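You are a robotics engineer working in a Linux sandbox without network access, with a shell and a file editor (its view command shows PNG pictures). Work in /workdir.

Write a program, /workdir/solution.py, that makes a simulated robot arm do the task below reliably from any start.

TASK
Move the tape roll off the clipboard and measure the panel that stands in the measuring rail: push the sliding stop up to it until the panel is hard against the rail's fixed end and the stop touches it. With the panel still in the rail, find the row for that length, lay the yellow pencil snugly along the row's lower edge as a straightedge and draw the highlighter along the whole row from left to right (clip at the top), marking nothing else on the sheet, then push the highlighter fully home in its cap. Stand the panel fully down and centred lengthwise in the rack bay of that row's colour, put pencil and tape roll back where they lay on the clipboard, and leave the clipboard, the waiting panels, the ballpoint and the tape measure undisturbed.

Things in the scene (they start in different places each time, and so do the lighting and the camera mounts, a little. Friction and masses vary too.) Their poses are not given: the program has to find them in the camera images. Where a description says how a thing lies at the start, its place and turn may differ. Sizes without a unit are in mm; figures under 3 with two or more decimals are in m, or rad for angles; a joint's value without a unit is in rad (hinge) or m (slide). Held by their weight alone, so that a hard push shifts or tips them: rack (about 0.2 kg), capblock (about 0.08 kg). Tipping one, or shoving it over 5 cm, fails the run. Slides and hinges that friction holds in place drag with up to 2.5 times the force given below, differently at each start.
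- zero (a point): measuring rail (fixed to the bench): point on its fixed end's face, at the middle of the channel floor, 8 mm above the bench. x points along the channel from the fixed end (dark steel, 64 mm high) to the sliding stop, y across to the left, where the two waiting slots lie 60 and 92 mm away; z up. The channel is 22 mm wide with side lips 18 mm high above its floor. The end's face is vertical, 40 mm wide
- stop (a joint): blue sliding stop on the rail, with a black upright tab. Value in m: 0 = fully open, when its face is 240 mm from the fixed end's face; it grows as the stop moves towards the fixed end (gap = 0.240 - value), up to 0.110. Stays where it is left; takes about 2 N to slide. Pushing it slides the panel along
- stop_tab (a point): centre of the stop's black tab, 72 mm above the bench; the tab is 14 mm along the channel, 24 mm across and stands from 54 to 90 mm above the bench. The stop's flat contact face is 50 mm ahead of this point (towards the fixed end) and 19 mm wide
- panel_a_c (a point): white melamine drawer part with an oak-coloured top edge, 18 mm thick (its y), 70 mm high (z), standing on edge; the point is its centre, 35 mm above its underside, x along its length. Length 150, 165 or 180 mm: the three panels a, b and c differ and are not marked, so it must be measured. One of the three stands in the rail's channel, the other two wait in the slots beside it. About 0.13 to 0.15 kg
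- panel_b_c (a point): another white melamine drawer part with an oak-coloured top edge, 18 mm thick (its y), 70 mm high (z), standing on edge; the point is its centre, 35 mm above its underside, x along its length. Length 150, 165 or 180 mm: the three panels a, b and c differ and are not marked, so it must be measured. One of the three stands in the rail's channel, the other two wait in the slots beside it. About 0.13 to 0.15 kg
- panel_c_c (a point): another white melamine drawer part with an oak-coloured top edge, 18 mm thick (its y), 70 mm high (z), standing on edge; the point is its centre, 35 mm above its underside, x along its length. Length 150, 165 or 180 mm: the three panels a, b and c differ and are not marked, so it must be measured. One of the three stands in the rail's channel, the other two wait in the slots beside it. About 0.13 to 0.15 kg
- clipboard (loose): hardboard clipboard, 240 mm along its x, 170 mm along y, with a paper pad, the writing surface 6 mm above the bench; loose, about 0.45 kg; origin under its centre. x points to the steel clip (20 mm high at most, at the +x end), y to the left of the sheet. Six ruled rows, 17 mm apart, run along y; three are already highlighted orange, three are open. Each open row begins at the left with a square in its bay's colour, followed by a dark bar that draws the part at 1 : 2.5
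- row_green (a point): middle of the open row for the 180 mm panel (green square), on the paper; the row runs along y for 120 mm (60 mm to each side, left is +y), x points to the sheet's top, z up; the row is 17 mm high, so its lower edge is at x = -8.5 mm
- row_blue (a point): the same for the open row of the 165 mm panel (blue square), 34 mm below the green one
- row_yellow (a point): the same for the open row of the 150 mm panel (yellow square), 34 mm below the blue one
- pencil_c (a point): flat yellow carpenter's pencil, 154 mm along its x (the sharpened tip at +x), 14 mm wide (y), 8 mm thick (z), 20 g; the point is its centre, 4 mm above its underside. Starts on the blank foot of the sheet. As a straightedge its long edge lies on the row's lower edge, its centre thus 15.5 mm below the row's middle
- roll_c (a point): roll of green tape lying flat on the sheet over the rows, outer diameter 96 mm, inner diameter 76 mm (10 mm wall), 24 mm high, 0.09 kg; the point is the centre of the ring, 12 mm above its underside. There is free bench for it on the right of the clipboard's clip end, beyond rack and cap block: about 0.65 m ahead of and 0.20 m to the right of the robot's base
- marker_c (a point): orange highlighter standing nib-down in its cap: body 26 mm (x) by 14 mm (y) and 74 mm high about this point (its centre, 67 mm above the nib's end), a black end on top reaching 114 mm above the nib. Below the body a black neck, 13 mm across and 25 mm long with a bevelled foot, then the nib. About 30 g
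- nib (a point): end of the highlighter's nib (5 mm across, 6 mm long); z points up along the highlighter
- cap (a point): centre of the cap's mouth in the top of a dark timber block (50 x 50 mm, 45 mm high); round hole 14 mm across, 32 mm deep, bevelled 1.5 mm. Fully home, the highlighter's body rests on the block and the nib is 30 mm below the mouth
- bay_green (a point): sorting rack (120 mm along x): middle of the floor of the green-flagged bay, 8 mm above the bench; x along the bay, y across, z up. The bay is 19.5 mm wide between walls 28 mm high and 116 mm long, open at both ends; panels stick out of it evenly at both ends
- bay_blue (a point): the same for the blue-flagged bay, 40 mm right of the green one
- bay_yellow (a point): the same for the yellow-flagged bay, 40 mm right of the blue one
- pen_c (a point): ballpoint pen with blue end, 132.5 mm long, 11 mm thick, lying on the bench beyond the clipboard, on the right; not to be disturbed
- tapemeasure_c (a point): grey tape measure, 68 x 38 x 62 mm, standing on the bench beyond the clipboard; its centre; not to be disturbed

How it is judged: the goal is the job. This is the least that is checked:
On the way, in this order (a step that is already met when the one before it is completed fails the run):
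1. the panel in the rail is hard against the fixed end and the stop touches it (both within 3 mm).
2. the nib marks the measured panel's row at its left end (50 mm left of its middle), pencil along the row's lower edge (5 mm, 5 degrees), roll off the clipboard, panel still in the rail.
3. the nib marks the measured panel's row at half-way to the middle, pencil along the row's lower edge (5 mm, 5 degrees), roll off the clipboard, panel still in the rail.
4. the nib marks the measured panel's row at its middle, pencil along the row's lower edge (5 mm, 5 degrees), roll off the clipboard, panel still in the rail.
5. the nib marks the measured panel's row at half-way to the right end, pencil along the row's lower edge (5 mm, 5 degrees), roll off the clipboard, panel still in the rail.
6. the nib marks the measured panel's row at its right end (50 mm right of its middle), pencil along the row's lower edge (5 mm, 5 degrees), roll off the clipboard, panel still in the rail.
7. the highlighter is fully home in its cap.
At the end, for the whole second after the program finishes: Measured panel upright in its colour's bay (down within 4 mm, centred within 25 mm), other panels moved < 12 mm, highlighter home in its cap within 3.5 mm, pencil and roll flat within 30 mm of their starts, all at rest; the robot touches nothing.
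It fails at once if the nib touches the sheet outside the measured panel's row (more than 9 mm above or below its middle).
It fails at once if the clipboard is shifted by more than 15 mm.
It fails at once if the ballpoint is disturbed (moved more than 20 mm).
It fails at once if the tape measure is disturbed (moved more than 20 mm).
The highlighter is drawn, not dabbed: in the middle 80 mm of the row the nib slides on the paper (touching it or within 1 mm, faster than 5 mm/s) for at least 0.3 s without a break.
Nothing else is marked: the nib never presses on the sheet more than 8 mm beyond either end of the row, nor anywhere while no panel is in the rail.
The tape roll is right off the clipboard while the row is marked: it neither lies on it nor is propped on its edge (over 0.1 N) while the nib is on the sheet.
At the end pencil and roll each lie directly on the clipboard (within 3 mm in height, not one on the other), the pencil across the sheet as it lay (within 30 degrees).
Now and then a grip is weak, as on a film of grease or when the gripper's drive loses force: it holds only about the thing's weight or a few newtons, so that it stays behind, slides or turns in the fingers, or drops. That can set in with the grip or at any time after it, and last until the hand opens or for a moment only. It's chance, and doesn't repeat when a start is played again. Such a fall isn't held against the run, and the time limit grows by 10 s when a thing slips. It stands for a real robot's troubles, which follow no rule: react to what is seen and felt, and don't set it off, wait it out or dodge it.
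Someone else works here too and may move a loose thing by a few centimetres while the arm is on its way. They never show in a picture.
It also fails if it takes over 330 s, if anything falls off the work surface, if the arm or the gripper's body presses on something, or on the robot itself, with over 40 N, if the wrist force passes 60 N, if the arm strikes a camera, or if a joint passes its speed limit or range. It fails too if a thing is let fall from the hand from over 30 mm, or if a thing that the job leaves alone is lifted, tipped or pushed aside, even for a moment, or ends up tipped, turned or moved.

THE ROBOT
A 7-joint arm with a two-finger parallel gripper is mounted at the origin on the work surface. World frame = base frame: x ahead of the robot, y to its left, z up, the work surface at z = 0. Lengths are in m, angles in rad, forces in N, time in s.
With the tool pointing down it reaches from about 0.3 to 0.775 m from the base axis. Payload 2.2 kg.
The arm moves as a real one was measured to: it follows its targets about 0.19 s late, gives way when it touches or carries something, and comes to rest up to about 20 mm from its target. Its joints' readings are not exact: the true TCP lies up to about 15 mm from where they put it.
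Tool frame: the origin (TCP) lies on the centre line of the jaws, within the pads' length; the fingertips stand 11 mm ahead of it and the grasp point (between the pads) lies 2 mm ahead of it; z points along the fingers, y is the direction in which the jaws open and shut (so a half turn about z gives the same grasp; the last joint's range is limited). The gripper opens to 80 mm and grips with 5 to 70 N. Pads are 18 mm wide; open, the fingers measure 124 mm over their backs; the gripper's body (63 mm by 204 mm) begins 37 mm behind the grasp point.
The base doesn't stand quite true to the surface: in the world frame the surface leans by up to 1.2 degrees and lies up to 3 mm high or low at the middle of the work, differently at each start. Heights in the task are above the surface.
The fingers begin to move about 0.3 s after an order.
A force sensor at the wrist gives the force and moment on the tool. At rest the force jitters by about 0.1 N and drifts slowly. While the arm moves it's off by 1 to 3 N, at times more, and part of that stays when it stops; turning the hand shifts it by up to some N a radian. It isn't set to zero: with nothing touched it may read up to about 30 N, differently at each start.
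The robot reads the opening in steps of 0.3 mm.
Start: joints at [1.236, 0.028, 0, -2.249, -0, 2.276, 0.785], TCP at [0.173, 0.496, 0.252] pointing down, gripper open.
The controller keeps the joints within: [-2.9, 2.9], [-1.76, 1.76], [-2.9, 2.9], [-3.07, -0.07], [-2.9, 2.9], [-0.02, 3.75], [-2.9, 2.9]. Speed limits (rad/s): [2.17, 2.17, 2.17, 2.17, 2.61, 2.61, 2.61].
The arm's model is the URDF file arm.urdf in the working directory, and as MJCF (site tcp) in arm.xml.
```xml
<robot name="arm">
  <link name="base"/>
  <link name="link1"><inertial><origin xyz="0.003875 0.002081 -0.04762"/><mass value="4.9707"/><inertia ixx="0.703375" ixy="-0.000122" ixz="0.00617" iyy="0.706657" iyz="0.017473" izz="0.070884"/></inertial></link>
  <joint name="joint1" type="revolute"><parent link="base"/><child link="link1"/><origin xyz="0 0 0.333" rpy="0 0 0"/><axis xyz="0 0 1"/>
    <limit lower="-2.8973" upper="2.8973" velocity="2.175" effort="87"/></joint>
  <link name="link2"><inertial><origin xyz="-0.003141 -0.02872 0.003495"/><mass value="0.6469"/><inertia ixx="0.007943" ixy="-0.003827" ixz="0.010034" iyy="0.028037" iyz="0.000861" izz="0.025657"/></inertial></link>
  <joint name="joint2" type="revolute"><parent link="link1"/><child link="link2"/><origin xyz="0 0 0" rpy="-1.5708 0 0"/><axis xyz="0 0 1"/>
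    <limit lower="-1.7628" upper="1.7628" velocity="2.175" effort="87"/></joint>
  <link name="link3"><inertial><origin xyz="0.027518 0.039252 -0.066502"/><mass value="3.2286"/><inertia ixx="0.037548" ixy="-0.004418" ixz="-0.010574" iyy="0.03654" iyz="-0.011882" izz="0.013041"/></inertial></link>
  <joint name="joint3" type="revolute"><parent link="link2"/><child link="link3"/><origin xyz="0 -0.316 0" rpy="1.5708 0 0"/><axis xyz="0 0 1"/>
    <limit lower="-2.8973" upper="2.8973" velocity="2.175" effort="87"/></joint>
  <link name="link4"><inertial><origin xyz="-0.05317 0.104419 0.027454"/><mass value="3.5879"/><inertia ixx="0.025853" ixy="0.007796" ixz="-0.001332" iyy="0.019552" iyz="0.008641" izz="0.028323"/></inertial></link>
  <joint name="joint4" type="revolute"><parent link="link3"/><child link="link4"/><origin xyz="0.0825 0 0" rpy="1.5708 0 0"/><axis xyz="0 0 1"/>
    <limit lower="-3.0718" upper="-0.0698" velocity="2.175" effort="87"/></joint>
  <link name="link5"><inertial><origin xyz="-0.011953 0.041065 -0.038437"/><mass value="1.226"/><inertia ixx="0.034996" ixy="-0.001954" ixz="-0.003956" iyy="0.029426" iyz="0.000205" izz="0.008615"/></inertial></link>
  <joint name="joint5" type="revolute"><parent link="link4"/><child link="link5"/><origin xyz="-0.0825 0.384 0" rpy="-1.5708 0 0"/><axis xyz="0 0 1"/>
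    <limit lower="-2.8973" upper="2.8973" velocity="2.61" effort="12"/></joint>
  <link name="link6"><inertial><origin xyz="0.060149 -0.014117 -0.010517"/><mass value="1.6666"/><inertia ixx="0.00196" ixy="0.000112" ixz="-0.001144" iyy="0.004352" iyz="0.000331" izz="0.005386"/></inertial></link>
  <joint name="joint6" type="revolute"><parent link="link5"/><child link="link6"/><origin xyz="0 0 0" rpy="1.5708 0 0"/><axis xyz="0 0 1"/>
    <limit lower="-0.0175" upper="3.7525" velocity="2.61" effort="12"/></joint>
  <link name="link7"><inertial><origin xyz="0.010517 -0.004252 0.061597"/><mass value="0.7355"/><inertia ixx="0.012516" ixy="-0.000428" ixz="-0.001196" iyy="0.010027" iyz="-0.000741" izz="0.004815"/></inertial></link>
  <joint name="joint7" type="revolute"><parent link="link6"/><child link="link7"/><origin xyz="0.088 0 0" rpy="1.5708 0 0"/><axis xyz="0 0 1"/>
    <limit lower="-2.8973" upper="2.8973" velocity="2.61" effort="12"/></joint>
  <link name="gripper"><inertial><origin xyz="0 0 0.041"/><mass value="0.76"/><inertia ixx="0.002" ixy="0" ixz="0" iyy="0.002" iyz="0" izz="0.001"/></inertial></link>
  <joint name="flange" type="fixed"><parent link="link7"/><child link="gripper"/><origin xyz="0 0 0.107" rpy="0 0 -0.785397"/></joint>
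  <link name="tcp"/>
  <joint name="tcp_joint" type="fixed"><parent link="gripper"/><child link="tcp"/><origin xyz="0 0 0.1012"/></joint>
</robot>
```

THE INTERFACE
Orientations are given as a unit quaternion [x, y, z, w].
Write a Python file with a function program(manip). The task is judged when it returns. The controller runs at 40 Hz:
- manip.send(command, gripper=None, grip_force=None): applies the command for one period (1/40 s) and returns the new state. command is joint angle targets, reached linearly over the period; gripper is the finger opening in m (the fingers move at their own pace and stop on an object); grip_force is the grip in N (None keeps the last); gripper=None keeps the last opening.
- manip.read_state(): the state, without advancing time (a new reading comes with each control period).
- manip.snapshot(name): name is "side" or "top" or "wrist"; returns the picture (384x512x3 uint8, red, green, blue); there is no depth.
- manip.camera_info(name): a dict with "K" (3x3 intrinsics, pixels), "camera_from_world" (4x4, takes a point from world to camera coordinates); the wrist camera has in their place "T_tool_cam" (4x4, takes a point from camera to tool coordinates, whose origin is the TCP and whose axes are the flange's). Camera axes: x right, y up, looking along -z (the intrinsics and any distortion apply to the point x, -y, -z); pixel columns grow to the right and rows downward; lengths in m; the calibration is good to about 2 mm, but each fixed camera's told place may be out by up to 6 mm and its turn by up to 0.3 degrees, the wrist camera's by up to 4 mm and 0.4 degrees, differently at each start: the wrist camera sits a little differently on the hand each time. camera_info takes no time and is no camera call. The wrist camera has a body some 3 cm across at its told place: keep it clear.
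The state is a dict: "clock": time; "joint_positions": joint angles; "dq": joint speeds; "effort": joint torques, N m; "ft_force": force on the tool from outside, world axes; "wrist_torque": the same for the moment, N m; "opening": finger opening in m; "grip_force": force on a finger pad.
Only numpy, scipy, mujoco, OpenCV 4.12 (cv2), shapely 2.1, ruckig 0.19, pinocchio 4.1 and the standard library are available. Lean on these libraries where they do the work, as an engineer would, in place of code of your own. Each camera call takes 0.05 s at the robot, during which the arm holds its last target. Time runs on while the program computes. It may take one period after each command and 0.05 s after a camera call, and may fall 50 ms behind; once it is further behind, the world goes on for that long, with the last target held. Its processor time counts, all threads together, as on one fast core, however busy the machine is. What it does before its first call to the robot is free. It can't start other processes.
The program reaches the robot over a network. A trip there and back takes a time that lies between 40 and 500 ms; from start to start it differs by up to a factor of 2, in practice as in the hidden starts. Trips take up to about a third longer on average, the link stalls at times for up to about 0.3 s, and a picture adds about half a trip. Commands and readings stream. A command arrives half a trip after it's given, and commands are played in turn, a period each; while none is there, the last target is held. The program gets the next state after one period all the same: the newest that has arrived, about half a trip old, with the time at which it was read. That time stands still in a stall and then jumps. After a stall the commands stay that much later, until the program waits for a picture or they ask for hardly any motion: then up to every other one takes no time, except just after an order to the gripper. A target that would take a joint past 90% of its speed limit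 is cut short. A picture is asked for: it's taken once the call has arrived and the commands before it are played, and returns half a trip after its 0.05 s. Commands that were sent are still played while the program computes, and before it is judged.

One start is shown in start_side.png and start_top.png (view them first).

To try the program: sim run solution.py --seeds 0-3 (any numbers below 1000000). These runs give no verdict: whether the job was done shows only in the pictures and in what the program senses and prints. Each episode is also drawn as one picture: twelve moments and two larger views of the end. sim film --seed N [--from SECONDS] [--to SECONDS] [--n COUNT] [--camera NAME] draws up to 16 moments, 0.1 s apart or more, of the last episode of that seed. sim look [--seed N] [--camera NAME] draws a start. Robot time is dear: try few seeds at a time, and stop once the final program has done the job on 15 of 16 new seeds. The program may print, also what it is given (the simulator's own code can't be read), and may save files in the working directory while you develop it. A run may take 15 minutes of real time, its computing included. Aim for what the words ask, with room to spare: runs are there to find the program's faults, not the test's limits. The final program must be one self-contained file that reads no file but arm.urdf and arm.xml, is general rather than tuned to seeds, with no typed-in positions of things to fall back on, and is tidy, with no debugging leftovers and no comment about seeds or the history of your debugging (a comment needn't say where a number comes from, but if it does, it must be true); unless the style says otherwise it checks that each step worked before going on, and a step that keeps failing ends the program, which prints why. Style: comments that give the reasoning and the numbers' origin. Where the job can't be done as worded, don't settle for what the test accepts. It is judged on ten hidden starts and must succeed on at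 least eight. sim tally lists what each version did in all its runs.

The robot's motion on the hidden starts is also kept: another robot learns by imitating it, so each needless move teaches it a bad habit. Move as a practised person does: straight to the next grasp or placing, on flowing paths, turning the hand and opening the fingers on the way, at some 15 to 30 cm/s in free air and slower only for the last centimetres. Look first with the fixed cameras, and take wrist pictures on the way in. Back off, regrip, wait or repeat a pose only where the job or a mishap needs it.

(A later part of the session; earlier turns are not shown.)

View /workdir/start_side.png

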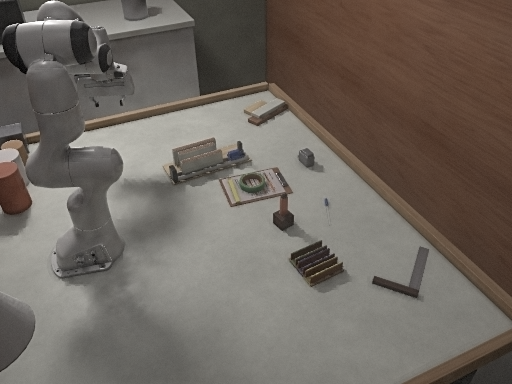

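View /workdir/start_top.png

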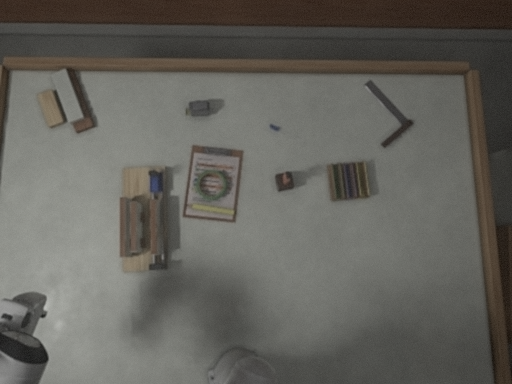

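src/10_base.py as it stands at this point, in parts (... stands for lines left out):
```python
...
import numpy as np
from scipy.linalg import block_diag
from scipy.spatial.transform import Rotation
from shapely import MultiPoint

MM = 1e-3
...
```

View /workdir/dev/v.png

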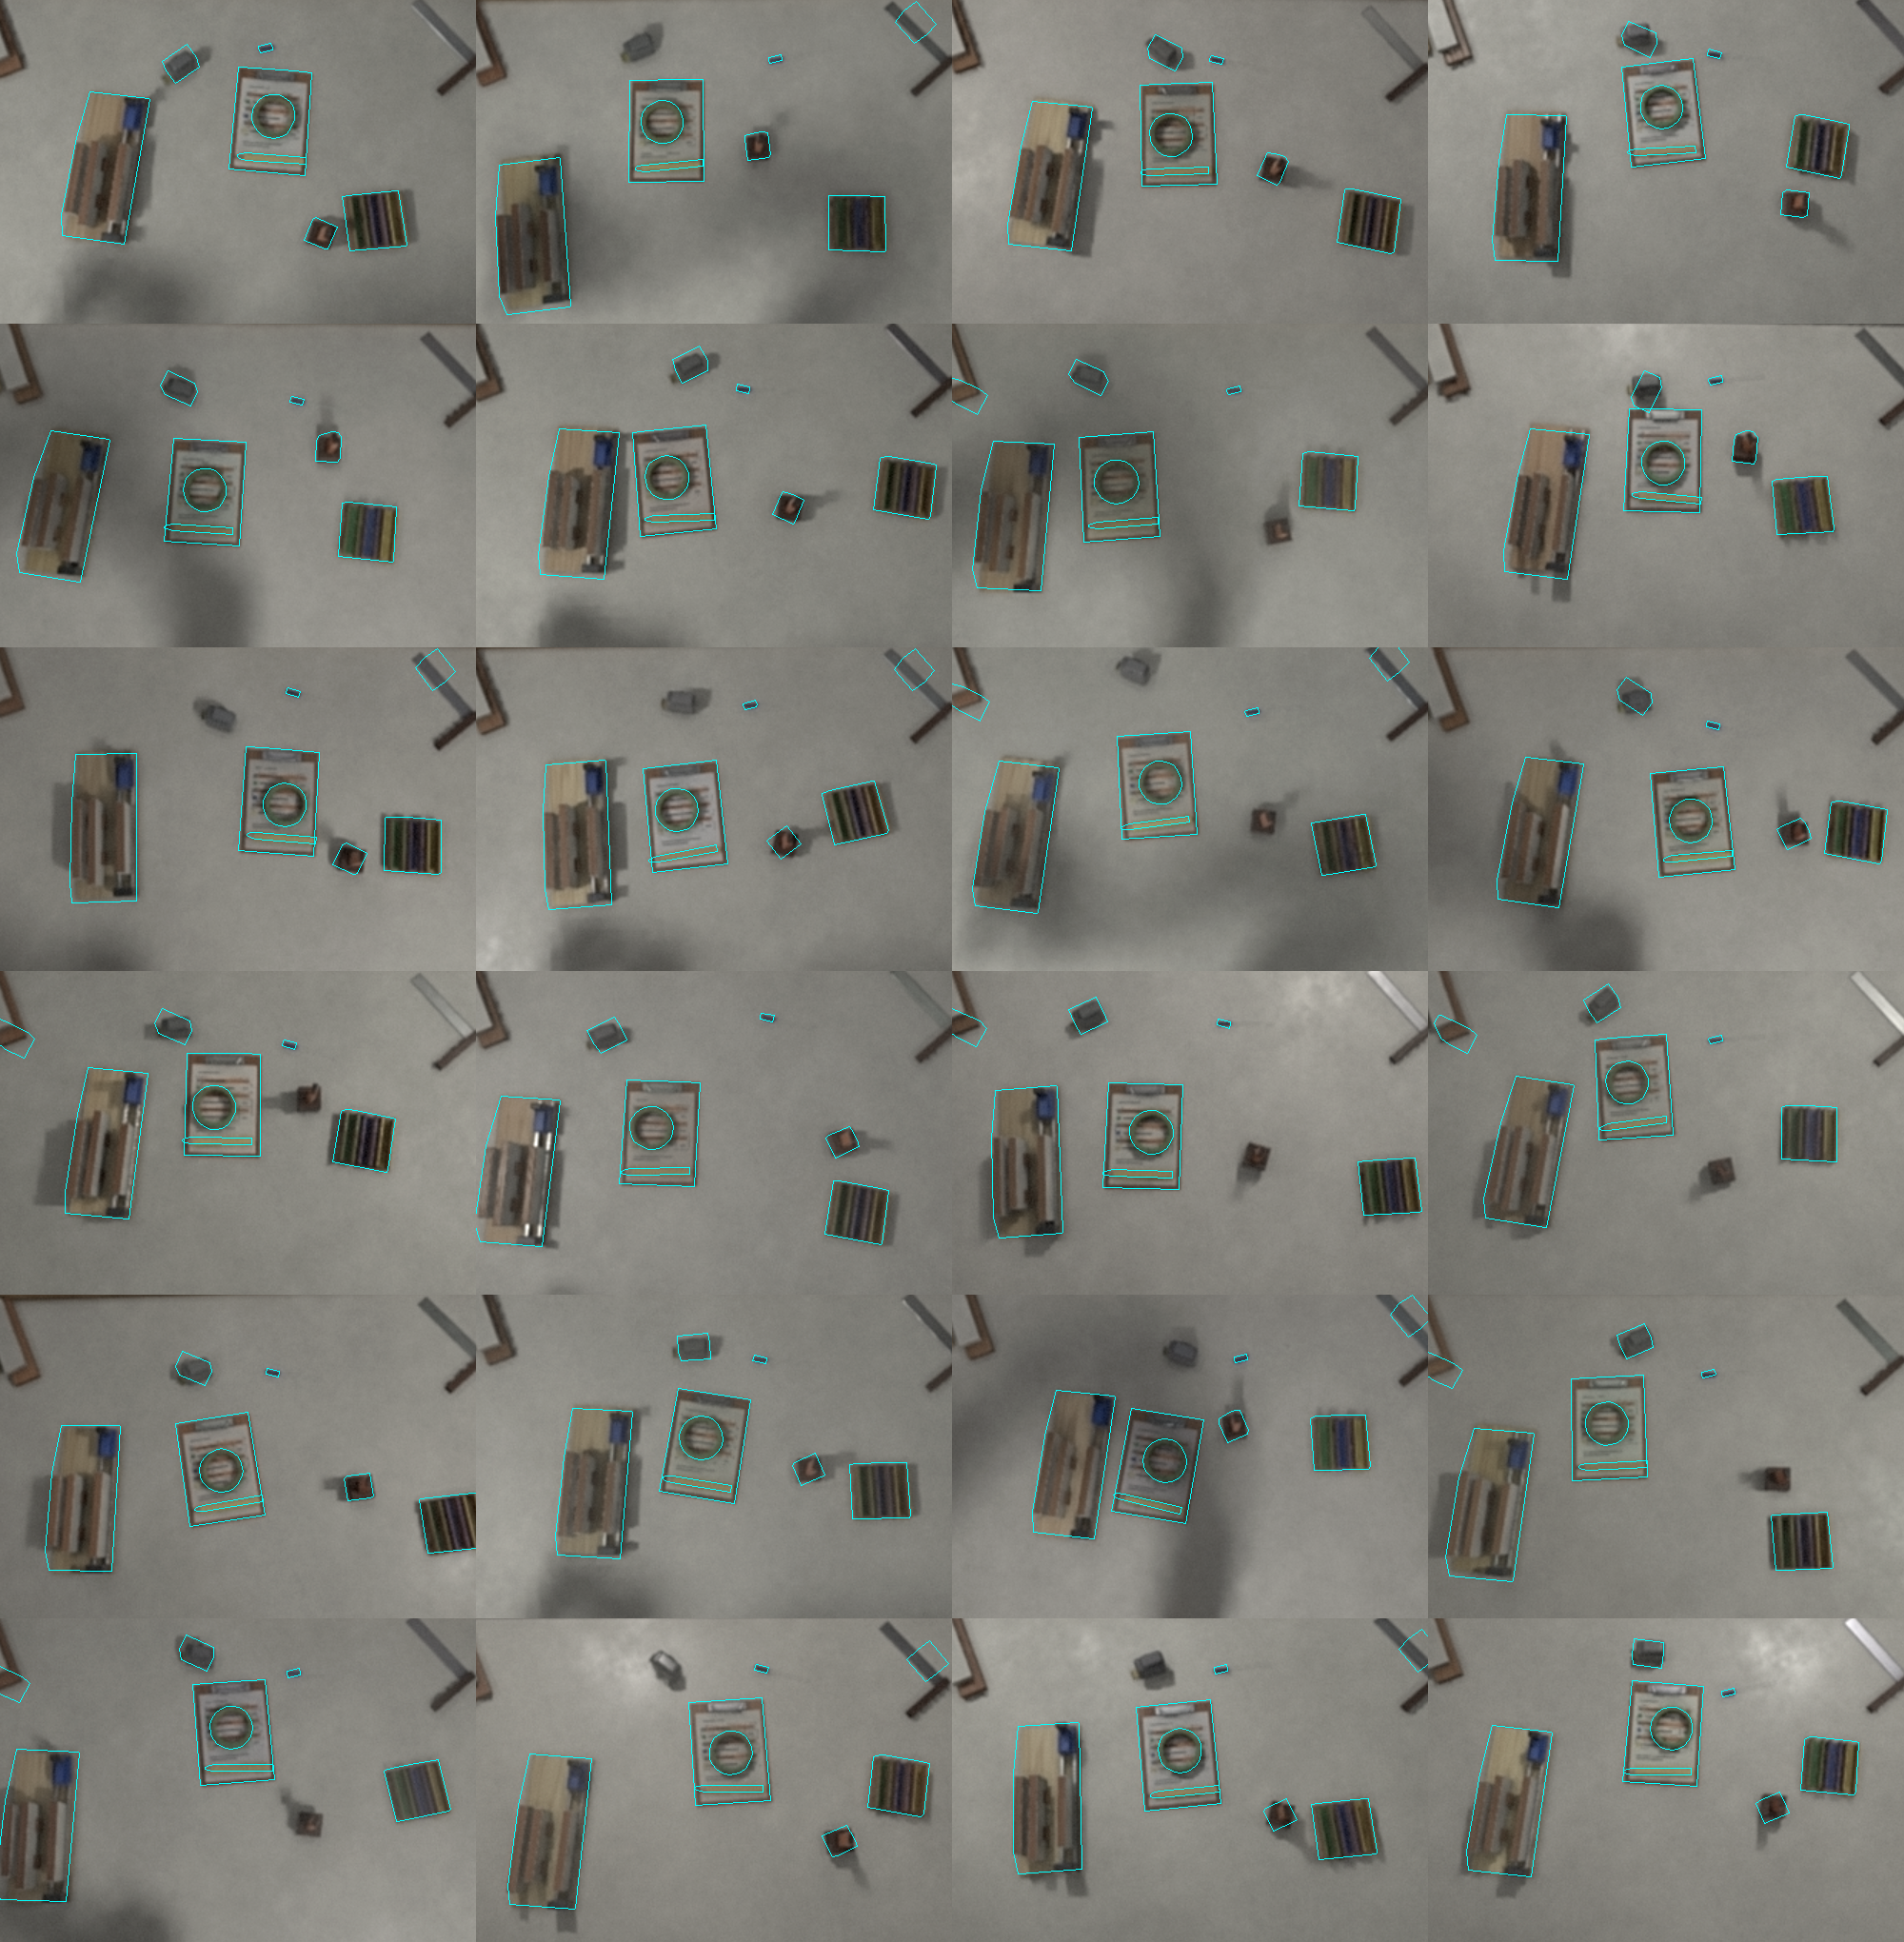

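```bash
cd /workdir; python3 - <<'E'
s=open('src/30_vision.py').read()
s=s.replace("def search(self, thing, span, turns, cell, hidden_by=()):","def search(self, thing, span, turns, cell, hidden_by=(), reach=np.inf):")
s=s.replace('''        Covers +-`span` mm in x and y and the `turns` (degrees) about the present pose, moves
        the thing to the best match, and returns its likeness (1 is perfect).''','''        Covers +-`span` mm in x and y and the `turns` (degrees) about the present pose, up to `reach`
        mm from the base. Moves the thing to the best match and returns its likeness (1 is perfect).''')
s=s.replace('''        best = (-1, thing.pose)
''','''        points, places = grid(*slack)
        allowed = (np.linalg.norm(points[:, :2], axis=1) < reach * MM).reshape(places)
        best = (-1, thing.pose)
''').replace('''            likeness = correlate(picture, template) / np.sqrt(
                (correlate(power, inside) + 0.1 * own.sum()) * (correlate(valid, own) + 0.1 * own.sum())) * 1.1''','''            likeness = 1.1 * allowed * correlate(picture, template) / np.sqrt(
                (correlate(power, inside) + 0.1 * own.sum()) * (correlate(valid, own) + 0.1 * own.sum()))''')
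s=s.replace('''def spread(x, y, z, roll, pitch, yaw):
    """Covariance of a `nudge` from standard deviations in mm and degrees."""
    return np.diag(np.square([x, y, z, roll, pitch, yaw]) + 1e-6)''','''def spread(x, y, z, roll, pitch, yaw, pivot=(0, 0, 0)):
    """Covariance of a `nudge` from standard deviations in mm and degrees; turns are about `pivot`."""
    lever = np.eye(6)
    lever[:3, 3:] = np.radians(np.cross(pivot, np.eye(3)).T)
    return lever @ np.diag(np.square([x, y, z, roll, pitch, yaw]) + 1e-4) @ lever.T''')
open('src/30_vision.py','w').write(s)
s=open('src/20_arm.py').read()
a=s.index("        start = self.target\n");b=s.index("    def rest(")
s=s[:a]+'''        start, end = self.target, max(leg[0] + leg[1] for leg in legs)
        clock, pace, stopping = 0., 1., False
        while clock < end and pace > 0:
            pose, previous, clock = start.copy(), clock, clock + pace * DT
            for begin, duration, travel, rotation, opening in legs:
                if opening is not None and previous <= begin < clock:
                    self.fingers(opening)
                part = smooth_step((clock - begin) / duration)
                pose[:3, 3] += part * travel
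                pose[:3, :3] = Rotation.from_rotvec(part * rotation).as_matrix() @ pose[:3, :3]
            self.step(pose)
            stopping = stopping or bool(until and until())
            pace -= 0.125 * stopping  # brake along the path within 0.2 s
        return stopping

'''+s[b:]
open('src/20_arm.py','w').write(s)
s=open('src/40_models.py').read()
s=s.replace('''def panel_model(''','''def loaded_clipboard_model():
    """The clipboard with a roll over its rows and a pencil on its foot: enough to find it by."""
    ring = [block((32, 54), (-14, 14), (PAPER, 30), (100, 125, 100), yaw=yaw) for yaw in np.arange(12) * np.pi / 6]
    pencil = block((-96, -80), (-70, 70), (PAPER, 14), YELLOW)
    return Thing("clipboard", [*clipboard_model().blocks, *ring, pencil])


def panel_model(''')
open('src/40_models.py','w').write(s)
E
cat > src/60_job.py <<'E'

# ---------------------------------------------------------------- the job

class Slipped(Exception):
    """The thing in the hand is gone, or no longer held as it should be."""


# Parts of the hand as seen from above: x and y extents and depth of the lowest point, in the tool frame.
HAND = [((-32, 32), (-102, 102), -35),  # body
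        ((56, 92), (-13, 23), -63),     # camera
        ((-11, 11), (-42, 42), 11)]     # fingers, half open
REACH = 775
TRIES = 4
PUSHING_FACE = 10  # from the TCP to the side of the closed fingers


class Job:
    def __init__(self, manip):
        self.arm = Arm(manip)
        self.rail, self.stop, self.rack = rail_model(), stop_model(), rack_model()
        self.clipboard, self.pencil, self.roll = clipboard_model(), pencil_model(), roll_model()
        self.cap_block, self.highlighter = cap_block_model(), highlighter_model()
        self.panel, self.length = None, None
        self.things = []      # everything that stands on the bench
        self.homes = {}       # where pencil and roll lay, in the clipboard's frame
        self.tints = {}
        self.calibration = None
        self.held, self.in_hand, self.grip_width = None, None, None

    def say(self, text):
        print(f"{self.arm.state['clock']:5.1f} s  {text}")

    # -- looking

    def survey(self):
        """Find everything roughly in the top picture, and calibrate what can be before moving."""
        arm = self.arm
        arm.wait(0.1)
        images = {name: arm.snapshot(name) for name in ("wrist", "top")}
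        self.calibration = Calibration(arm, arm.find_vertical())
        self.calibration.see_fingertips(images["wrist"])
        for name, image in images.items():  # both show mostly bare bench
            self.tints[name] = np.median(image[80:300, 100:400].reshape(-1, 3), 0)
        view = self.top_view(images["top"])

        found = []

        def find(model, centre, span, turns, likeness, reach=REACH):
            model.pose = centre
            view.search(model, span, turns, 5, found, reach)
            if view.search(model, 15, (-5, -2.5, 0, 2.5, 5), 2.5, found) < likeness:
                raise Failure(f"the top camera does not show the {model.name}")
            found.append(model)
            return model

        bench, roughly_square = (shift(520), (270, 500)), range(-24, 25, 8)
        loaded_rail = find(loaded_rail_model(), *bench, roughly_square, 0.4)
        self.clipboard.pose = find(loaded_clipboard_model(), *bench, roughly_square, 0.25).pose
        self.rack.pose = find(rack_model(), *bench, roughly_square, 0.4).pose
        self.cap_block.pose = find(capped_highlighter_model(), *bench, (-30, 0, 30), 0.5).pose
        self.highlighter.pose = raised(self.cap_block.pose, 15)
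        beyond = self.clipboard.pose @ shift(230)
        tape_measure = find(tape_measure_model(), beyond, (120, 260), range(0, 180, 30), 0.5, np.inf)
        pen_end = find(pen_end_model(), beyond, (140, 320), (-20, 0, 20), 0.3, np.inf)
        # Its grey barrel hardly shows, so keep clear of wherever it could lie.
        pen = Thing("ballpoint", [block((-40, 40), (-130, 130), (0, 11), GREY)], shift(*pen_end.pose[:3, 3] / MM))

        for thing, turns in ((self.roll, [0]), (self.pencil, (-6, -3, 0, 3, 6, 174, 177, 180, 183, 186))):
            thing.pose = self.clipboard.pose @ lying(0, 0, PAPER, np.pi / 2)
            if view.search(thing, (115, 50), turns, 2.5) < 0.3:
                raise Failure(f"the top camera does not show the {thing.name} on the clipboard")
            self.homes[thing] = inv(self.clipboard.pose) @ thing.pose

        self.rail.pose = loaded_rail.pose
        for thing, model in ((self.clipboard, None), (self.rail, loaded_rail)):
            self.calibration.see(view, thing, thing.pose, [self.roll, self.pencil], (2.5, 2), model)
        self.things = [self.rail, self.clipboard, self.roll, self.pencil, self.rack, self.cap_block,
                       self.highlighter, tape_measure, pen]

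    def top_view(self, image):
        return View(image, self.tints["top"], self.calibration.intrinsics["top"], self.calibration.camera(None))

    def look(self):
        """A wrist picture from where the arm is."""
        arm = self.arm
        arm.wait(0.15)
        image = arm.snapshot("wrist")
        joints = np.array(arm.state["joint_positions"])
        view = View(image, self.tints["wrist"], self.calibration.intrinsics["wrist"], self.calibration.camera(joints))
        view.joints = joints
        view.blind = view.covered([fingers_model(arm.opening).at(arm.pose)])
        self.check_grip()
        return view

    def around(self, view, thing):
        """The other things in the picture, which may hide `thing` or form its background."""
        if self.held:
            self.held.pose = self.arm.pose @ self.in_hand
        return [other for other in self.things if other is not thing
                and (other is self.held or view.sees(view.project(other.points())).any())]

    def see_landmark(self, view, thing, span=60, turns=(-10, -5, 0, 5, 10), hidden_by=()):
        """Find a landmark near where it was and calibrate on it; False if it is not there."""
        others = self.around(view, thing)
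        guess = thing.at(thing.pose)
        if span:
            view.search(guess, span, turns, 2, [*hidden_by, *filter(None, [self.held])])
        return self.calibration.see(view, thing, guess.pose, others) >= 0.45

    def see_clipboard(self, view):
        """Find the clipboard; what lies on it keeps its place on it."""
        riders = {thing: inv(self.clipboard.pose) @ thing.pose for thing in (self.pencil, self.roll)
                  if thing is not self.held and self.on_clipboard(thing.pose)}
        if not self.see_landmark(view, self.clipboard, 25, (-3, 0, 3), riders):
            raise Failure("the wrist camera does not show the clipboard")
        for thing, place in riders.items():
            thing.pose = self.clipboard.pose @ place

    def on_clipboard(self, pose):
        return np.all(np.abs(offset(self.clipboard.pose, pose)[:2]) < (120, 85))

    def see_flat(self, view, thing, span, turns):
        """Find pencil or roll, on the clipboard or the bench; False if it is not there."""
        guess = thing.at(lying(*thing.pose[:2, 3] / MM, PAPER * self.on_clipboard(thing.pose), yaw_of(thing.pose)))
        if view.search(guess, span, turns, 2) < 0.35:
            return False
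        if len(turns) > 1:
            view.search(guess, 6, np.arange(-4, 5), 1.2)
        guess.pose = at_height(guess.pose, PAPER * self.on_clipboard(guess.pose))
        share, _ = view.fit(guess, spread(5, 5, 0, 0, 0, 3 * (len(turns) > 1)), self.around(view, thing), (4, 2.5, 2))
        if share >= 0.4:
            thing.pose = guess.pose
        return share >= 0.4

    # -- moving about

    def hand_parts(self, tool):
        """Outline (mm) and lowest height of each part of the hand, and of what it holds."""
        parts = []
        for xs, ys, depth in HAND:
            corners = apply(tool, np.array([[x, y, depth] for x in xs for y in ys]) * MM) / MM
            parts.append((corners[:, :2], corners[:, 2].min()))
        if self.held:
            corners = apply(tool @ self.in_hand, self.held.corners.reshape(-1, 3)) / MM
            parts.append((corners[:, :2], corners[:, 2].min()))
        return parts

    def obstacles(self, *ignored):
        return [(thing.footprint(), thing.heights()[1]) for thing in self.things
                if thing is not self.held and thing not in ignored]

    def clearance(self, tool, *ignored):
        """Sideways room in mm between the hand's body or camera and anything that reaches up to them."""
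        return min([MultiPoint(outline).convex_hull.distance(footprint)
                    for outline, low in self.hand_parts(tool)[:2]
                    for footprint, top in self.obstacles(*ignored) if top > low - 6], default=np.inf)

    def route(self, goal, opening=None):
        """Waypoints to `goal`: straight there, but arching over whatever is in the way."""
        start = self.arm.target
        travel, rotation = (goal[:3, 3] - start[:3, 3]) / MM, rotvec(goal @ inv(start))
        parts = []
        for share in np.linspace(0, 1, 7):
            tool = turn(*share * rotation) @ start
            tool[:3, 3] = start[:3, 3] + share * travel * MM
            parts.append(self.hand_parts(at_height(tool, 0)))
        cruise = 0
        for sweep in zip(*parts):
            swept = MultiPoint(np.vstack([outline for outline, _ in sweep])).convex_hull
            low = min(low for _, low in sweep)
            cruise = max([cruise] + [top + 18 - low for footprint, top in self.obstacles()
                                     if swept.distance(footprint) < 15])
        path = []
        if height_of(start) < cruise - 5:
            # Take some of the remaining climb along, to leave on a curve.
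            path.append(Via(at_height(start, cruise), speed=250, blend=22))
        path.append(Via(at_height(goal, max(cruise, height_of(goal))), blend=15, opening=opening))
        if height_of(goal) < cruise:
            path.append(Via(goal, speed=250))
        return path

    def go(self, *path, until=None, free=True):
        """Move, watching the grip; True if `until` ended the move."""
        stopped = self.arm.move(*path, until=lambda: self.grip_lost() or (until and until()), free=free)
        self.check_grip()
        return stopped

    # -- gripping

    def grip_lost(self):
        return self.held is not None and self.arm.opening < self.grip_width - 2

    def check_grip(self):
        if self.grip_lost():
            raise Slipped("it left the fingers")

    def grasp(self, thing, tool, width, force, mass, clear):
        """Come down to `tool` from `clear` mm above it, and close on a part `width` mm thick."""
        arm = self.arm
        arm.tare()
        path = Via(raised(tool, clear), speed=250, blend=clear), Via(tool, speed=110)
        if self.go(*path, until=lambda: arm.force()[2] > 7):
            raise Slipped("the fingers came down on something")
        arm.free = False
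        arm.fingers(0, force)
        arm.wait(0.4)
        arm.wait(2, lambda: arm.state["grip_force"] > 0.7 * force or arm.opening < width - 3)
        if abs(arm.opening - width) > 3:
            raise Slipped(f"the fingers closed to {arm.opening:.1f} mm")
        # Closing centres the thing between the pads and squares it up to them.
        place = difference(inv(tool) @ thing.pose, inv(arm.pose) @ thing.pose)
        along = (inv(tool) @ thing.pose)[:3, :3] @ place[:3] * [1, 0, 1]
        self.held, self.in_hand, self.grip_width = thing, shift(*along) @ inv(tool) @ thing.pose, arm.opening
        arm.payload = mass

    def release(self, opening):
        arm = self.arm
        arm.free = False
        arm.fingers(opening)
        arm.wait(0.35)
        self.check_grip()
        self.let_go()
        arm.wait(0.2)

    def let_go(self):
        if self.held:
            self.held.pose = self.arm.pose @ self.in_hand
        self.held, self.arm.payload = None, 0.

    def tool_for(self, pose):
        """Tool pose that puts the held thing at `pose`."""
        return pose @ inv(self.in_hand)

    def repeat(self, what, action):
        """Run `action`, and again from the start after a slip."""
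        for _ in range(TRIES):
            try:
                return action()
            except Slipped as slip:
                self.say(f"{what}: {slip}; trying again")
                self.let_go()
                self.arm.fingers(38)
                self.arm.wait(0.6)
        raise Failure(f"{what} failed {TRIES} times")

    # -- measuring

    def find_panels(self, view):
        """Length and place along the rail of the three panels; the one in the channel comes first."""
        along, across = np.arange(-25, 250, 0.5), np.linspace(-3, 3, 5)
        spans = []
        for slot in SLOTS:
            points = np.array([[x, slot + y, FLOOR + 70] for x in along for y in across]) * MM
            colours = view.colours_at(apply(self.rail.pose, points), (len(along), len(across))).mean(1) + 15
            redness = np.clip(np.log(colours[:, 0] / colours[:, 1]), 0.05, 0.35)
            # The oak strip is a red stretch that begins and ends with a step.
            total = np.cumsum(redness - 0.22)
            step = np.convolve(redness, np.repeat([3., -3.], 6), "same")
            step[:6] = step[-6:] = 0
            score = (total - step)[None] - (total - step)[:, None]
            score[np.abs(along[None] - along[:, None] - 165) > 28] = -np.inf
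            spans.append(along[list(np.unravel_index(score.argmax(), score.shape))])
        seen = np.diff(spans).ravel()
        # The camera's height is not calibrated yet, so go by the three lengths' proportions.
        lengths = min(permutations(ROW_X), key=lambda lengths: np.ptp(seen / lengths))
        if np.ptp(seen / lengths) > 0.05:
            raise Failure(f"the panels look {seen} mm long, which fits no arrangement")
        return [(length, panel_model(length).at(self.rail.pose @ shift(np.mean(span), slot, FLOOR)))
                for length, span, slot in zip(lengths, spans, SLOTS)]

    def measure(self):
        """Push the stop up to the panel, and read the length from where it comes to a halt."""
        arm, rail, stop = self.arm, self.rail, self.stop
        self.go(*self.route(rail.pose @ shift(180, 30, 285) @ DOWN))
        view = self.look()
        loaded = loaded_rail_model().at(rail.pose)
        view.search(loaded, 35, (-4, -2, 0, 2, 4), 2.5)
        rail.pose = loaded.pose
        panels = self.find_panels(view)
        guesses = [inv(view.pose) @ thing.pose for thing in (*(panel for _, panel in panels), rail)]
        looks_like, self.panel = panels[0]
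        self.things += [panel for _, panel in panels]
        for thing, guess in zip((*(panel for _, panel in panels), rail), guesses):
            others = [panel for _, panel in panels if panel is not thing] if thing is rail else []
            if self.calibration.see(view, thing, view.pose @ guess, others) < 0.3:
                raise Failure(f"the wrist camera does not show the {thing.name}")
        stop.pose = rail.pose @ shift(225)
        if view.search(stop, (50, 12), [0], 2) < 0.4:
            raise Failure("the wrist camera does not show the stop")
        view.fit(stop, spread(4, 2, 0, 0, 0, 0), [rail], (4, 2))
        self.things.append(stop)

        def pushing(gap):
            """The closed fingers on the back of the tab (57 mm behind the stop's face)."""
            return rail.pose @ shift(gap + 57 + PUSHING_FACE, 0, 72) @ DOWN

        behind = pushing(offset(rail.pose, stop.pose)[0] + 13)
        arm.fingers(0, 40)
        self.go(Via(raised(behind, 60), blend=45), Via(behind, speed=150))
        arm.tare()
        # The arm gives about 0.6 N per mm: aim far enough through the end to well exceed the
        # drag of stop and panel (6 N at most), so that a halt can only be the fixed end.
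        for through in (20, 30, 40, 50):
            self.go(Via(pushing(looks_like - through), speed=110), free=False)
            arm.rest()
            push = arm.force() @ rail.pose[:3, 0]
            if push > 9:
                break
        else:
            raise Failure("the stop does not come up against the panel")
        gap = offset(rail.pose, arm.pose)[0] - 57 - PUSHING_FACE
        self.length = min(ROW_X, key=lambda length: abs(length - gap))
        self.say(f"stop home with {push:.0f} N at {gap:.1f} mm; the panel looks {looks_like} mm long")
        if self.length != looks_like:
            raise Failure("the stop and the camera disagree about the panel's length")
        stop.pose = rail.pose @ shift(self.length)
        self.calibration.restart(self.panel, rail.pose @ shift(self.length / 2))
        self.calibration.publish()
        self.go(Via(pushing(gap + 5), speed=120), free=False)

    # -- roll and pencil

    def roll_grip(self, pose, others=()):
        """Pinch the wall with the jaws along x, where the hand's body has room; the near wall if possible."""
        grips = [lying(*pose[:3, 3] / MM, yaw_of(self.clipboard.pose) + np.pi / 2) @ shift(0, side, 15) @ DOWN
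                 for side in (43, -43)]
        return max(grips, key=lambda tool: min(self.clearance(tool), 20))

    def pencil_grip(self, pose, goal):
        """Across the pencil, as near its middle as leaves the hand's body room here and at `goal`."""
        flip = np.pi * (np.sin(yaw_of(pose) - 0.3) < 0)
        grips = [turn(z=flip) @ shift(along, 0, 12.5) @ DOWN for along in (0, -15, 15, -30, 30)]
        return pose @ max(grips, key=lambda grip: min(self.clearance(pose @ grip), self.clearance(goal @ grip), 12))

    def find_flat(self, thing, grip, turns):
        """Hover over pencil or roll and find it; returns the tool pose that grips it."""
        for _ in range(3):
            self.go(*self.route(raised(grip(thing.pose), 105), opening=36))
            view = self.look()
            if apart(thing.pose, self.clipboard.pose) < 130:
                self.see_clipboard(view)
            if not self.see_flat(view, thing, 60, turns):
                self.search_bench(thing, len(turns) > 1)
            elif apart(grip(thing.pose), self.arm.target) < 45:
                return grip(thing.pose)
        raise Failure(f"cannot get a close look at the {thing.name}")

    def search_bench(self, thing, has_direction):
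        """Look more widely for something that has been dropped or moved."""
        self.go(*self.route(at_height(self.arm.target, 300)))
        if not self.see_flat(self.look(), thing, 150, range(0, 360, 8) if has_direction else [0]):
            raise Failure(f"the {thing.name} is nowhere to be seen")

    def set_down(self, pose, lift, opening):
        """Carry the held thing to `pose`, let it down the last `lift` mm gently, and release it."""
        tool = self.tool_for(pose)
        self.go(*self.route(raised(tool, lift)), Via(raised(tool, -1), speed=70))
        self.release(opening)

    def parking_place(self):
        """Bare bench for the roll, as near as may be to where the task says there is some."""
        obstacles = [footprint for footprint, _ in self.obstacles(self.roll)]
        places = [(x, y) for x in range(340, 730, 10) for y in range(-480, 200, 10) if 400 < np.hypot(x, y) < 730]
        for x, y in sorted(places, key=lambda place: np.hypot(place[0] - 650, place[1] + 200)):
            pose = lying(x, y, 0, yaw_of(self.roll.pose))
            # 48 mm is the roll's radius; the rest is room for errors and for the panel's overhang.
            if (min(Point(x, y).distance(footprint) for footprint in obstacles) > 48 + 30
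                    and self.clearance(self.tool_for(pose)) > 30):
                return pose
        raise Failure("there is no free place for the tape roll")

    def move_roll(self, goal):
        def attempt():
            tool = self.find_flat(self.roll, self.roll_grip, [0])
            self.note_home(self.roll)
            self.grasp(self.roll, tool, 10, 35, 0.09, 32)
            self.set_down(lying(*goal()[:3, 3] / MM, yaw_of(self.roll.pose)), 20, 30)
        self.repeat("moving the tape roll", attempt)

    def note_home(self, thing):
        """The first close look gives a thing's place more exactly than the top camera did."""
        if thing not in self.seen_closely:
            self.seen_closely.add(thing)
            place = inv(self.clipboard.pose) @ thing.pose
            if apart(place, self.homes[thing]) > 20:
                self.say(f"the {thing.name} has been moved by {apart(place, self.homes[thing]):.0f} mm")
                place[:3, 3] = (place[:3, 3] + self.homes[thing][:3, 3]) / 2
            self.homes[thing] = place

    def move_pencil(self, place, tolerance):
        """Lay the pencil at `place()` in the clipboard's frame, and check on leaving that it lies there."""
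        def goal():
            return self.clipboard.pose @ place()

        def attempt():
            tool = self.find_flat(self.pencil, lambda pose: self.pencil_grip(pose, goal()), (-12, -6, 0, 6, 12))
            self.note_home(self.pencil)
            self.grasp(self.pencil, tool, 14, 25, 0.02, 20)
            self.set_down(goal(), 14, 30)
            self.go(Via(raised(self.arm.target, 90)))
            view = self.look()
            self.see_clipboard(view)
            if not self.see_flat(view, self.pencil, 30, (-6, 0, 6)):
                raise Slipped("it is not where it was put")
            error = difference(goal(), self.pencil.pose)
            self.say(f"pencil laid {error[1]:+.1f} mm across, {error[0]:+.1f} mm along, {error[5]:+.1f} degrees off")
            if abs(error[1]) > tolerance or abs(error[5]) > tolerance or abs(error[0]) > 12:
                raise Slipped("it does not lie true")
        self.repeat("laying the pencil", attempt)

    def straightedge_place(self):
        """The pencil's long edge on the row's lower edge, its tip pointing the way it did."""
        return lying(ROW_X[self.length] - 15.5, 0, PAPER, np.copysign(np.pi / 2, yaw_of(self.homes[self.pencil])))

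    # -- highlighter

    def highlighter_grip(self):
        """Across its flat sides, low enough for a firm hold, with its top clear of the hand's body."""
        return self.highlighter.pose @ shift(z=88) @ DOWN

    def see_capped(self, view):
        """Find the cap block and the highlighter in it; returns how far in mm that is from home."""
        block_, pen = self.cap_block, self.highlighter
        both = capped_highlighter_model().at(block_.pose)
        view.search(both, 60, [0], 2)
        before, block_.pose = block_.pose, both.pose
        pen.pose = both.pose @ inv(before) @ pen.pose
        if not self.see_landmark(view, block_, 14, range(-42, 43, 6), [pen]):
            raise Failure("the wrist camera does not show the cap block")
        fits = []
        for yaw in np.radians(range(-75, 91, 15)):
            guess = pen.at(lying(*block_.pose[:2, 3] / MM, 15, yaw))
            fits.append((view.fit(guess, spread(.5, .5, 2, .5, .5, 8), [block_], (5,))[0], guess.pose))
        pen.pose = max(fits, key=lambda fit: fit[0])[1]
        share, _ = view.fit(pen, spread(.3, .3, 4, 1, 1, 5, pivot=(0, 0, 20)), [block_], (5, 3, 2))
        if share < 0.4:
            raise Failure("the wrist camera does not show the highlighter in its cap")
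        rise = height_of(pen.pose) - 15
        pen.pose = lying(*block_.pose[:2, 3] / MM, height_of(pen.pose), yaw_of(pen.pose))
        return rise

    def take_highlighter(self):
        pen = self.highlighter
        for _ in range(3):
            hover = lying(*pen.pose[:2, 3] / MM, 185, yaw_of(self.clipboard.pose)) @ DOWN
            self.go(*self.route(hover, opening=40))
            self.see_capped(self.look())
            if apart(pen.pose, hover) < 30:
                break
        pen.pose = at_height(pen.pose, 15)
        self.grasp(pen, self.highlighter_grip(), 14, 45, 0.03, 48)

    def see_in_hand(self, view, prior):
        """Check how the held thing sits in the fingers, and allow for it."""
        thing, tool = self.held, self.arm.pose
        others = self.around(view, thing)
        expected = thing.pose
        share, _ = view.fit(thing, prior, others, (8, 5, 3, 2))
        self.say(f"{thing.name} in hand {share:.2f} {difference(expected, thing.pose).round(1)}")
        self.in_hand = inv(tool) @ thing.pose

    def nib_at(self, across, height):
        """Tool pose that puts the nib on the row's centre line, `across` mm left of its middle."""
        return self.tool_for(self.clipboard.pose @ shift(ROW_X[self.length] + 0.5, across, PAPER + height))

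    def draw(self):
        arm = self.arm
        self.go(*self.route(self.nib_at(59, 30)))
        view = self.look()
        self.see_clipboard(view)
        self.see_in_hand(view, spread(.5, .3, 2, .2, 1, .3, pivot=(0, 0, 88)))
        arm.tare()
        self.go(Via(self.nib_at(59, 8), speed=100, blend=4), Via(self.nib_at(59, -3), speed=30))
        arm.free = False
        for depth in (3, 5, 7, 9):
            if depth > 3:
                self.go(Via(self.nib_at(59, -depth), speed=30), free=False)
            arm.rest()
            self.say(f"nib {arm.force(8).round(1)} {offset(self.nib_at(59, 0), arm.pose).round(1)}")
            if arm.force(8)[2] > 1:
                break
        else:
            raise Failure("the nib does not reach the paper")
        self.go(Via(self.nib_at(-59, -depth), speed=90), free=False)
        arm.wait(0.1)

    def recap(self):
        arm, cap = self.arm, self.cap_block

        def nib(height):
            return self.tool_for(lying(*cap.pose[:2, 3] / MM, 45 + height, yaw))

        yaw = yaw_of(self.clipboard.pose)
        self.go(*self.route(nib(25)))
        view = self.look()
        if not self.see_landmark(view, cap):
            raise Failure("the wrist camera does not show the cap block")
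        self.see_in_hand(view, spread(.5, .3, 2, .2, 1, .3, pivot=(0, 0, 88)))
        arm.tare()
        self.go(Via(nib(4), speed=80, blend=3), Via(nib(-28), speed=45, blend=4))
        self.go(Via(nib(-40), speed=45), free=False)
        arm.rest()
        self.say(f"cap {arm.force(8).round(1)} {offset(nib(-30), arm.pose).round(1)}")
        self.go(Via(nib(-31), speed=80), free=False)
        self.release(36)
        self.go(Via(raised(arm.target, 80)))
        self.say(f"highlighter {self.see_capped(self.look()):.1f} mm from home")

    # -- panel

    def bay(self):
        return self.rack.pose @ shift(0, BAY_Y[self.length], FLOOR)

    def rack_panel(self):
        arm, panel = self.arm, self.panel
        grips = [shift(along, 0, 60) @ DOWN for along in (0, 15, -15, 30, -30, 45, -45, 58, -58)]
        grip = max(grips, key=lambda grip: min(self.clearance(self.bay() @ grip), 15))
        self.go(*self.route(raised(panel.pose @ grip, 110), opening=38))
        view = self.look()
        if not self.see_landmark(view, panel, 0):
            raise Failure("the wrist camera does not show the panel in the rail")
        self.grasp(panel, panel.pose @ grip, 18, 60, 0.14, 30)
        self.go(*self.route(self.tool_for(raised(self.bay(), 55))))
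        view = self.look()
        if not self.see_landmark(view, self.rack):
            raise Failure("the wrist camera does not show the rack")
        self.see_in_hand(view, spread(2, .3, 2, .1, 2, .3, pivot=(0, 0, 60)))
        arm.tare()
        self.go(Via(self.tool_for(raised(self.bay(), 33)), speed=80, blend=3),
                Via(self.tool_for(raised(self.bay(), -3)), speed=45))
        arm.rest()
        self.say(f"bay {arm.force(8).round(1)} {offset(self.tool_for(self.bay()), arm.pose).round(1)}")
        self.release(36)

    def run(self):
        self.seen_closely = set()
        self.survey()
        self.measure()
        self.move_roll(self.parking_place)
        self.move_pencil(self.straightedge_place, 2)
        self.take_highlighter()
        self.draw()
        self.recap()
        self.rack_panel()
        self.move_pencil(lambda: self.homes[self.pencil], 8)
        self.move_roll(lambda: self.clipboard.pose @ self.homes[self.roll])
        self.go(Via(raised(self.arm.target, 110)))
        self.look()


def program(manip):
    job = Job(manip)
    try:
        job.run()
    except Failure as failure:
        job.say(f"giving up: {failure}")
    else:
        job.say("done")
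E
sed -i 's/from shapely import MultiPoint/from shapely import MultiPoint, Point/' src/10_base.py
cat > dev/wrap.py <<'E'

import pickle, time, traceback
_program=program
def program(manip):
    log=[];pics=[];views=[];J=[]
    st=Arm.step;sn=Arm.snapshot;ft=View.fit;se=View.search;ji=Job.__init__
    def init(self,m):ji(self,m);J.append(self)
    def step(self,t=None):
        st(self,t);log.append((self.command.copy(),self.state,self.target,self.tool_pose(self.state['joint_positions']),self.force_zero,self.levels.copy()))
    def snap(self,n):
        im=sn(self,n);pics.append(dict(name=n,im=im,state=self.state,k=len(log),fits=[],searches=[]));return im
    def fit(self,thing,prior,others=(),reaches=(6,3.5,2)):
        p0=thing.pose;r=ft(self,thing,prior,others,reaches)
        pics[-1]['fits'].append((thing.name,r[0],self.pose,self.intrinsics,thing.blocks,thing.pose,p0,[(o.blocks,o.pose) for o in others],self.blind));return r
    def search(self,thing,*a,**k):
        r=se(self,thing,*a,**k);pics[-1]['searches'].append((thing.name,round(float(r),2)));return r
    Arm.step=step;Arm.snapshot=snap;View.fit=fit;View.search=search;Job.__init__=init
    try:_program(manip)
    except Exception:traceback.print_exc(file=__import__('sys').stdout)
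    c=J[0].calibration
    print('cal',c.mean[:22].round(2).tolist())
    pickle.dump((log,pics,J[0].tints,c.mean),open('dev/new.pkl','wb'))
E
cat > dev/run.sh <<'E'
cd /workdir; cat src/*.py > solution.py; 
for s in "$@"; do ( (cat solution.py; sed "s#dev/new.pkl#dev/run_$s.pkl#" dev/wrap.py) > dev/logged_$s.py; sim run dev/logged_$s.py --seeds $s > dev/out_$s.txt 2>&1; rm dev/logged_$s.py ) ; cat dev/out_$s.txt; done
E
cat > dev/pics.py <<'E'
from h import *
log,pics,tints,cal=pickle.load(open(f'dev/run_{sys.argv[1]}.pkl','rb'));ims=[]
sel=[int(a) for a in sys.argv[2:]] or range(1,len(pics));f=1 if len(sel)>6 else 1.3 if len(sel)>4 else 2
for k in sel:
    p=pics[k];im=cv2.resize(np.uint8(np.clip(p['im'][...,::-1]*1.25,0,255)),None,fx=f,fy=f,interpolation=cv2.INTER_CUBIC)
    last={(x[0],round(x[5][1,3],1) if x[0]=='panel' and 0 else i if x[0]=='panel' else 0):x for i,x in enumerate(p['fits'])}
    print(k,round(p['state']['clock'],1),p['searches'],[(x[0],round(float(x[1]),2)) for x in last.values()])
    for n,s,vp,K,b,tp,p0,o,bl in last.values():
        v=View(p['im'],tints[p['name']],K,vp);v.blind=bl;t=Thing(n,b,tp)
        for u in v.project(apply(tp,v.visible_edges(t,[Thing('',*a) for a in o])[0])): cv2.circle(im,tuple(np.round(((u+.5)*f-.5)*8).astype(int)),5,(255,255,0),-1,cv2.LINE_AA,3)
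    cv2.putText(im,f"{k} t={p['state']['clock']:.1f}",(5,15),0,.5,(0,255,255));ims.append(im)
n=4 if f==1 else 3 if f==1.3 else 2
cv2.imwrite('dev/v.png',vs([hs(ims[i:i+n]) for i in range(0,len(ims),n)]))
E
cat > dev/tr.py <<'E'
from h import *;from plot import plot
log,pics,tints,cal=pickle.load(open(f'dev/run_{sys.argv[1]}.pkl','rb'))
t=np.array([l[1]['clock'] for l in log]);a,b=(map(float,sys.argv[2:4]) if len(sys.argv)>2 else (0,1e9));m=np.where((t>=a)&(t<=b))[0]
P=np.array([l[3][:3,3] for l in log])*1e3;Pd=np.array([l[2][:3,3] for l in log])*1e3;e=[]
for i in m:
    k=np.arange(max(0,i-22),max(1,i-3),.1);X=np.array([np.interp(k,np.arange(len(t)),Pd[:,j]) for j in range(3)]).T
    e.append(P[i]-X[np.linalg.norm(X-P[i],axis=1).argmin()])
F=np.array([l[1]['ft_force']-l[4] for l in log])
plot([('path err',t[m],np.clip(e,-6,6)),('xy',t[m],P[m,:2]-P[m[0],:2]),('z',t[m],np.c_[P[m,2],Pd[m,2]]),('F',t[m],F[m]),('open,grip',t[m],[[log[i][1]['opening']*1e3,log[i][1]['grip_force']] for i in m]),('lev',t[m],[(log[i][5]-log[0][5]).mean(0) for i in m])],'dev/v2.png')
E
bash dev/run.sh 0; python3 dev/pics.py 0
```

View /workdir/dev/v.png

```text
seed 0: ran (19.18 s, 1.23 s of it while the program computed)
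  peaks (forces smoothed over 0.04 s; joint_speed as a share of its limit): {'wrist_N': 13.53, 'joint_speed': 0.65}
  printed:
      7.3 s  stop home with 13 N at 167.6 mm; the panel looks 165 mm long
     17.4 s  giving up: the pencil is nowhere to be seen
    cal [0.13, 0.26, 0.22, -0.2, 0.7, -0.73, -1.59, -1.09, -1.05, -0.88, 0.11, 0.05, 0.06, 0.81, 1.81, -0.13, -0.13, 0.06, 0.01, 2.58, 0.3, -0.07]
seed 0 drawn, picture: /workdir/pics/film_28_0.png
1 run
1 0.6 [('rail', 0.77), ('rail', 0.78), ('clipboard', 0.65), ('clipboard', 0.64), ('rack', 0.72), ('rack', 0.74), ('cap block', 0.84), ('cap block', 0.81), ('tape measure', 0.84), ('tape measure', 0.89), ('ballpoint', 0.78), ('ballpoint', 0.75), ('tape roll', 0.52), ('pencil', 0.78)] [('clipboard', 0.73), ('rail', 0.76)]
2 3.7 [('rail', 0.85), ('stop', 0.91)] [('panel', 0.77), ('panel', 1.0), ('panel', 0.97), ('rail', 0.47), ('stop', 0.51)]
3 10.6 [('clipboard', 0.54), ('tape roll', 0.86)] [('clipboard', 0.9), ('tape roll', 0.8)]
4 15.9 [('clipboard', 0.8), ('pencil', 0.91), ('pencil', 0.95)] [('clipboard', 0.99), ('pencil', 0.37)]
5 17.4 [('pencil', 0.91), ('pencil', 0.92)] [('pencil', 0.38)]
```

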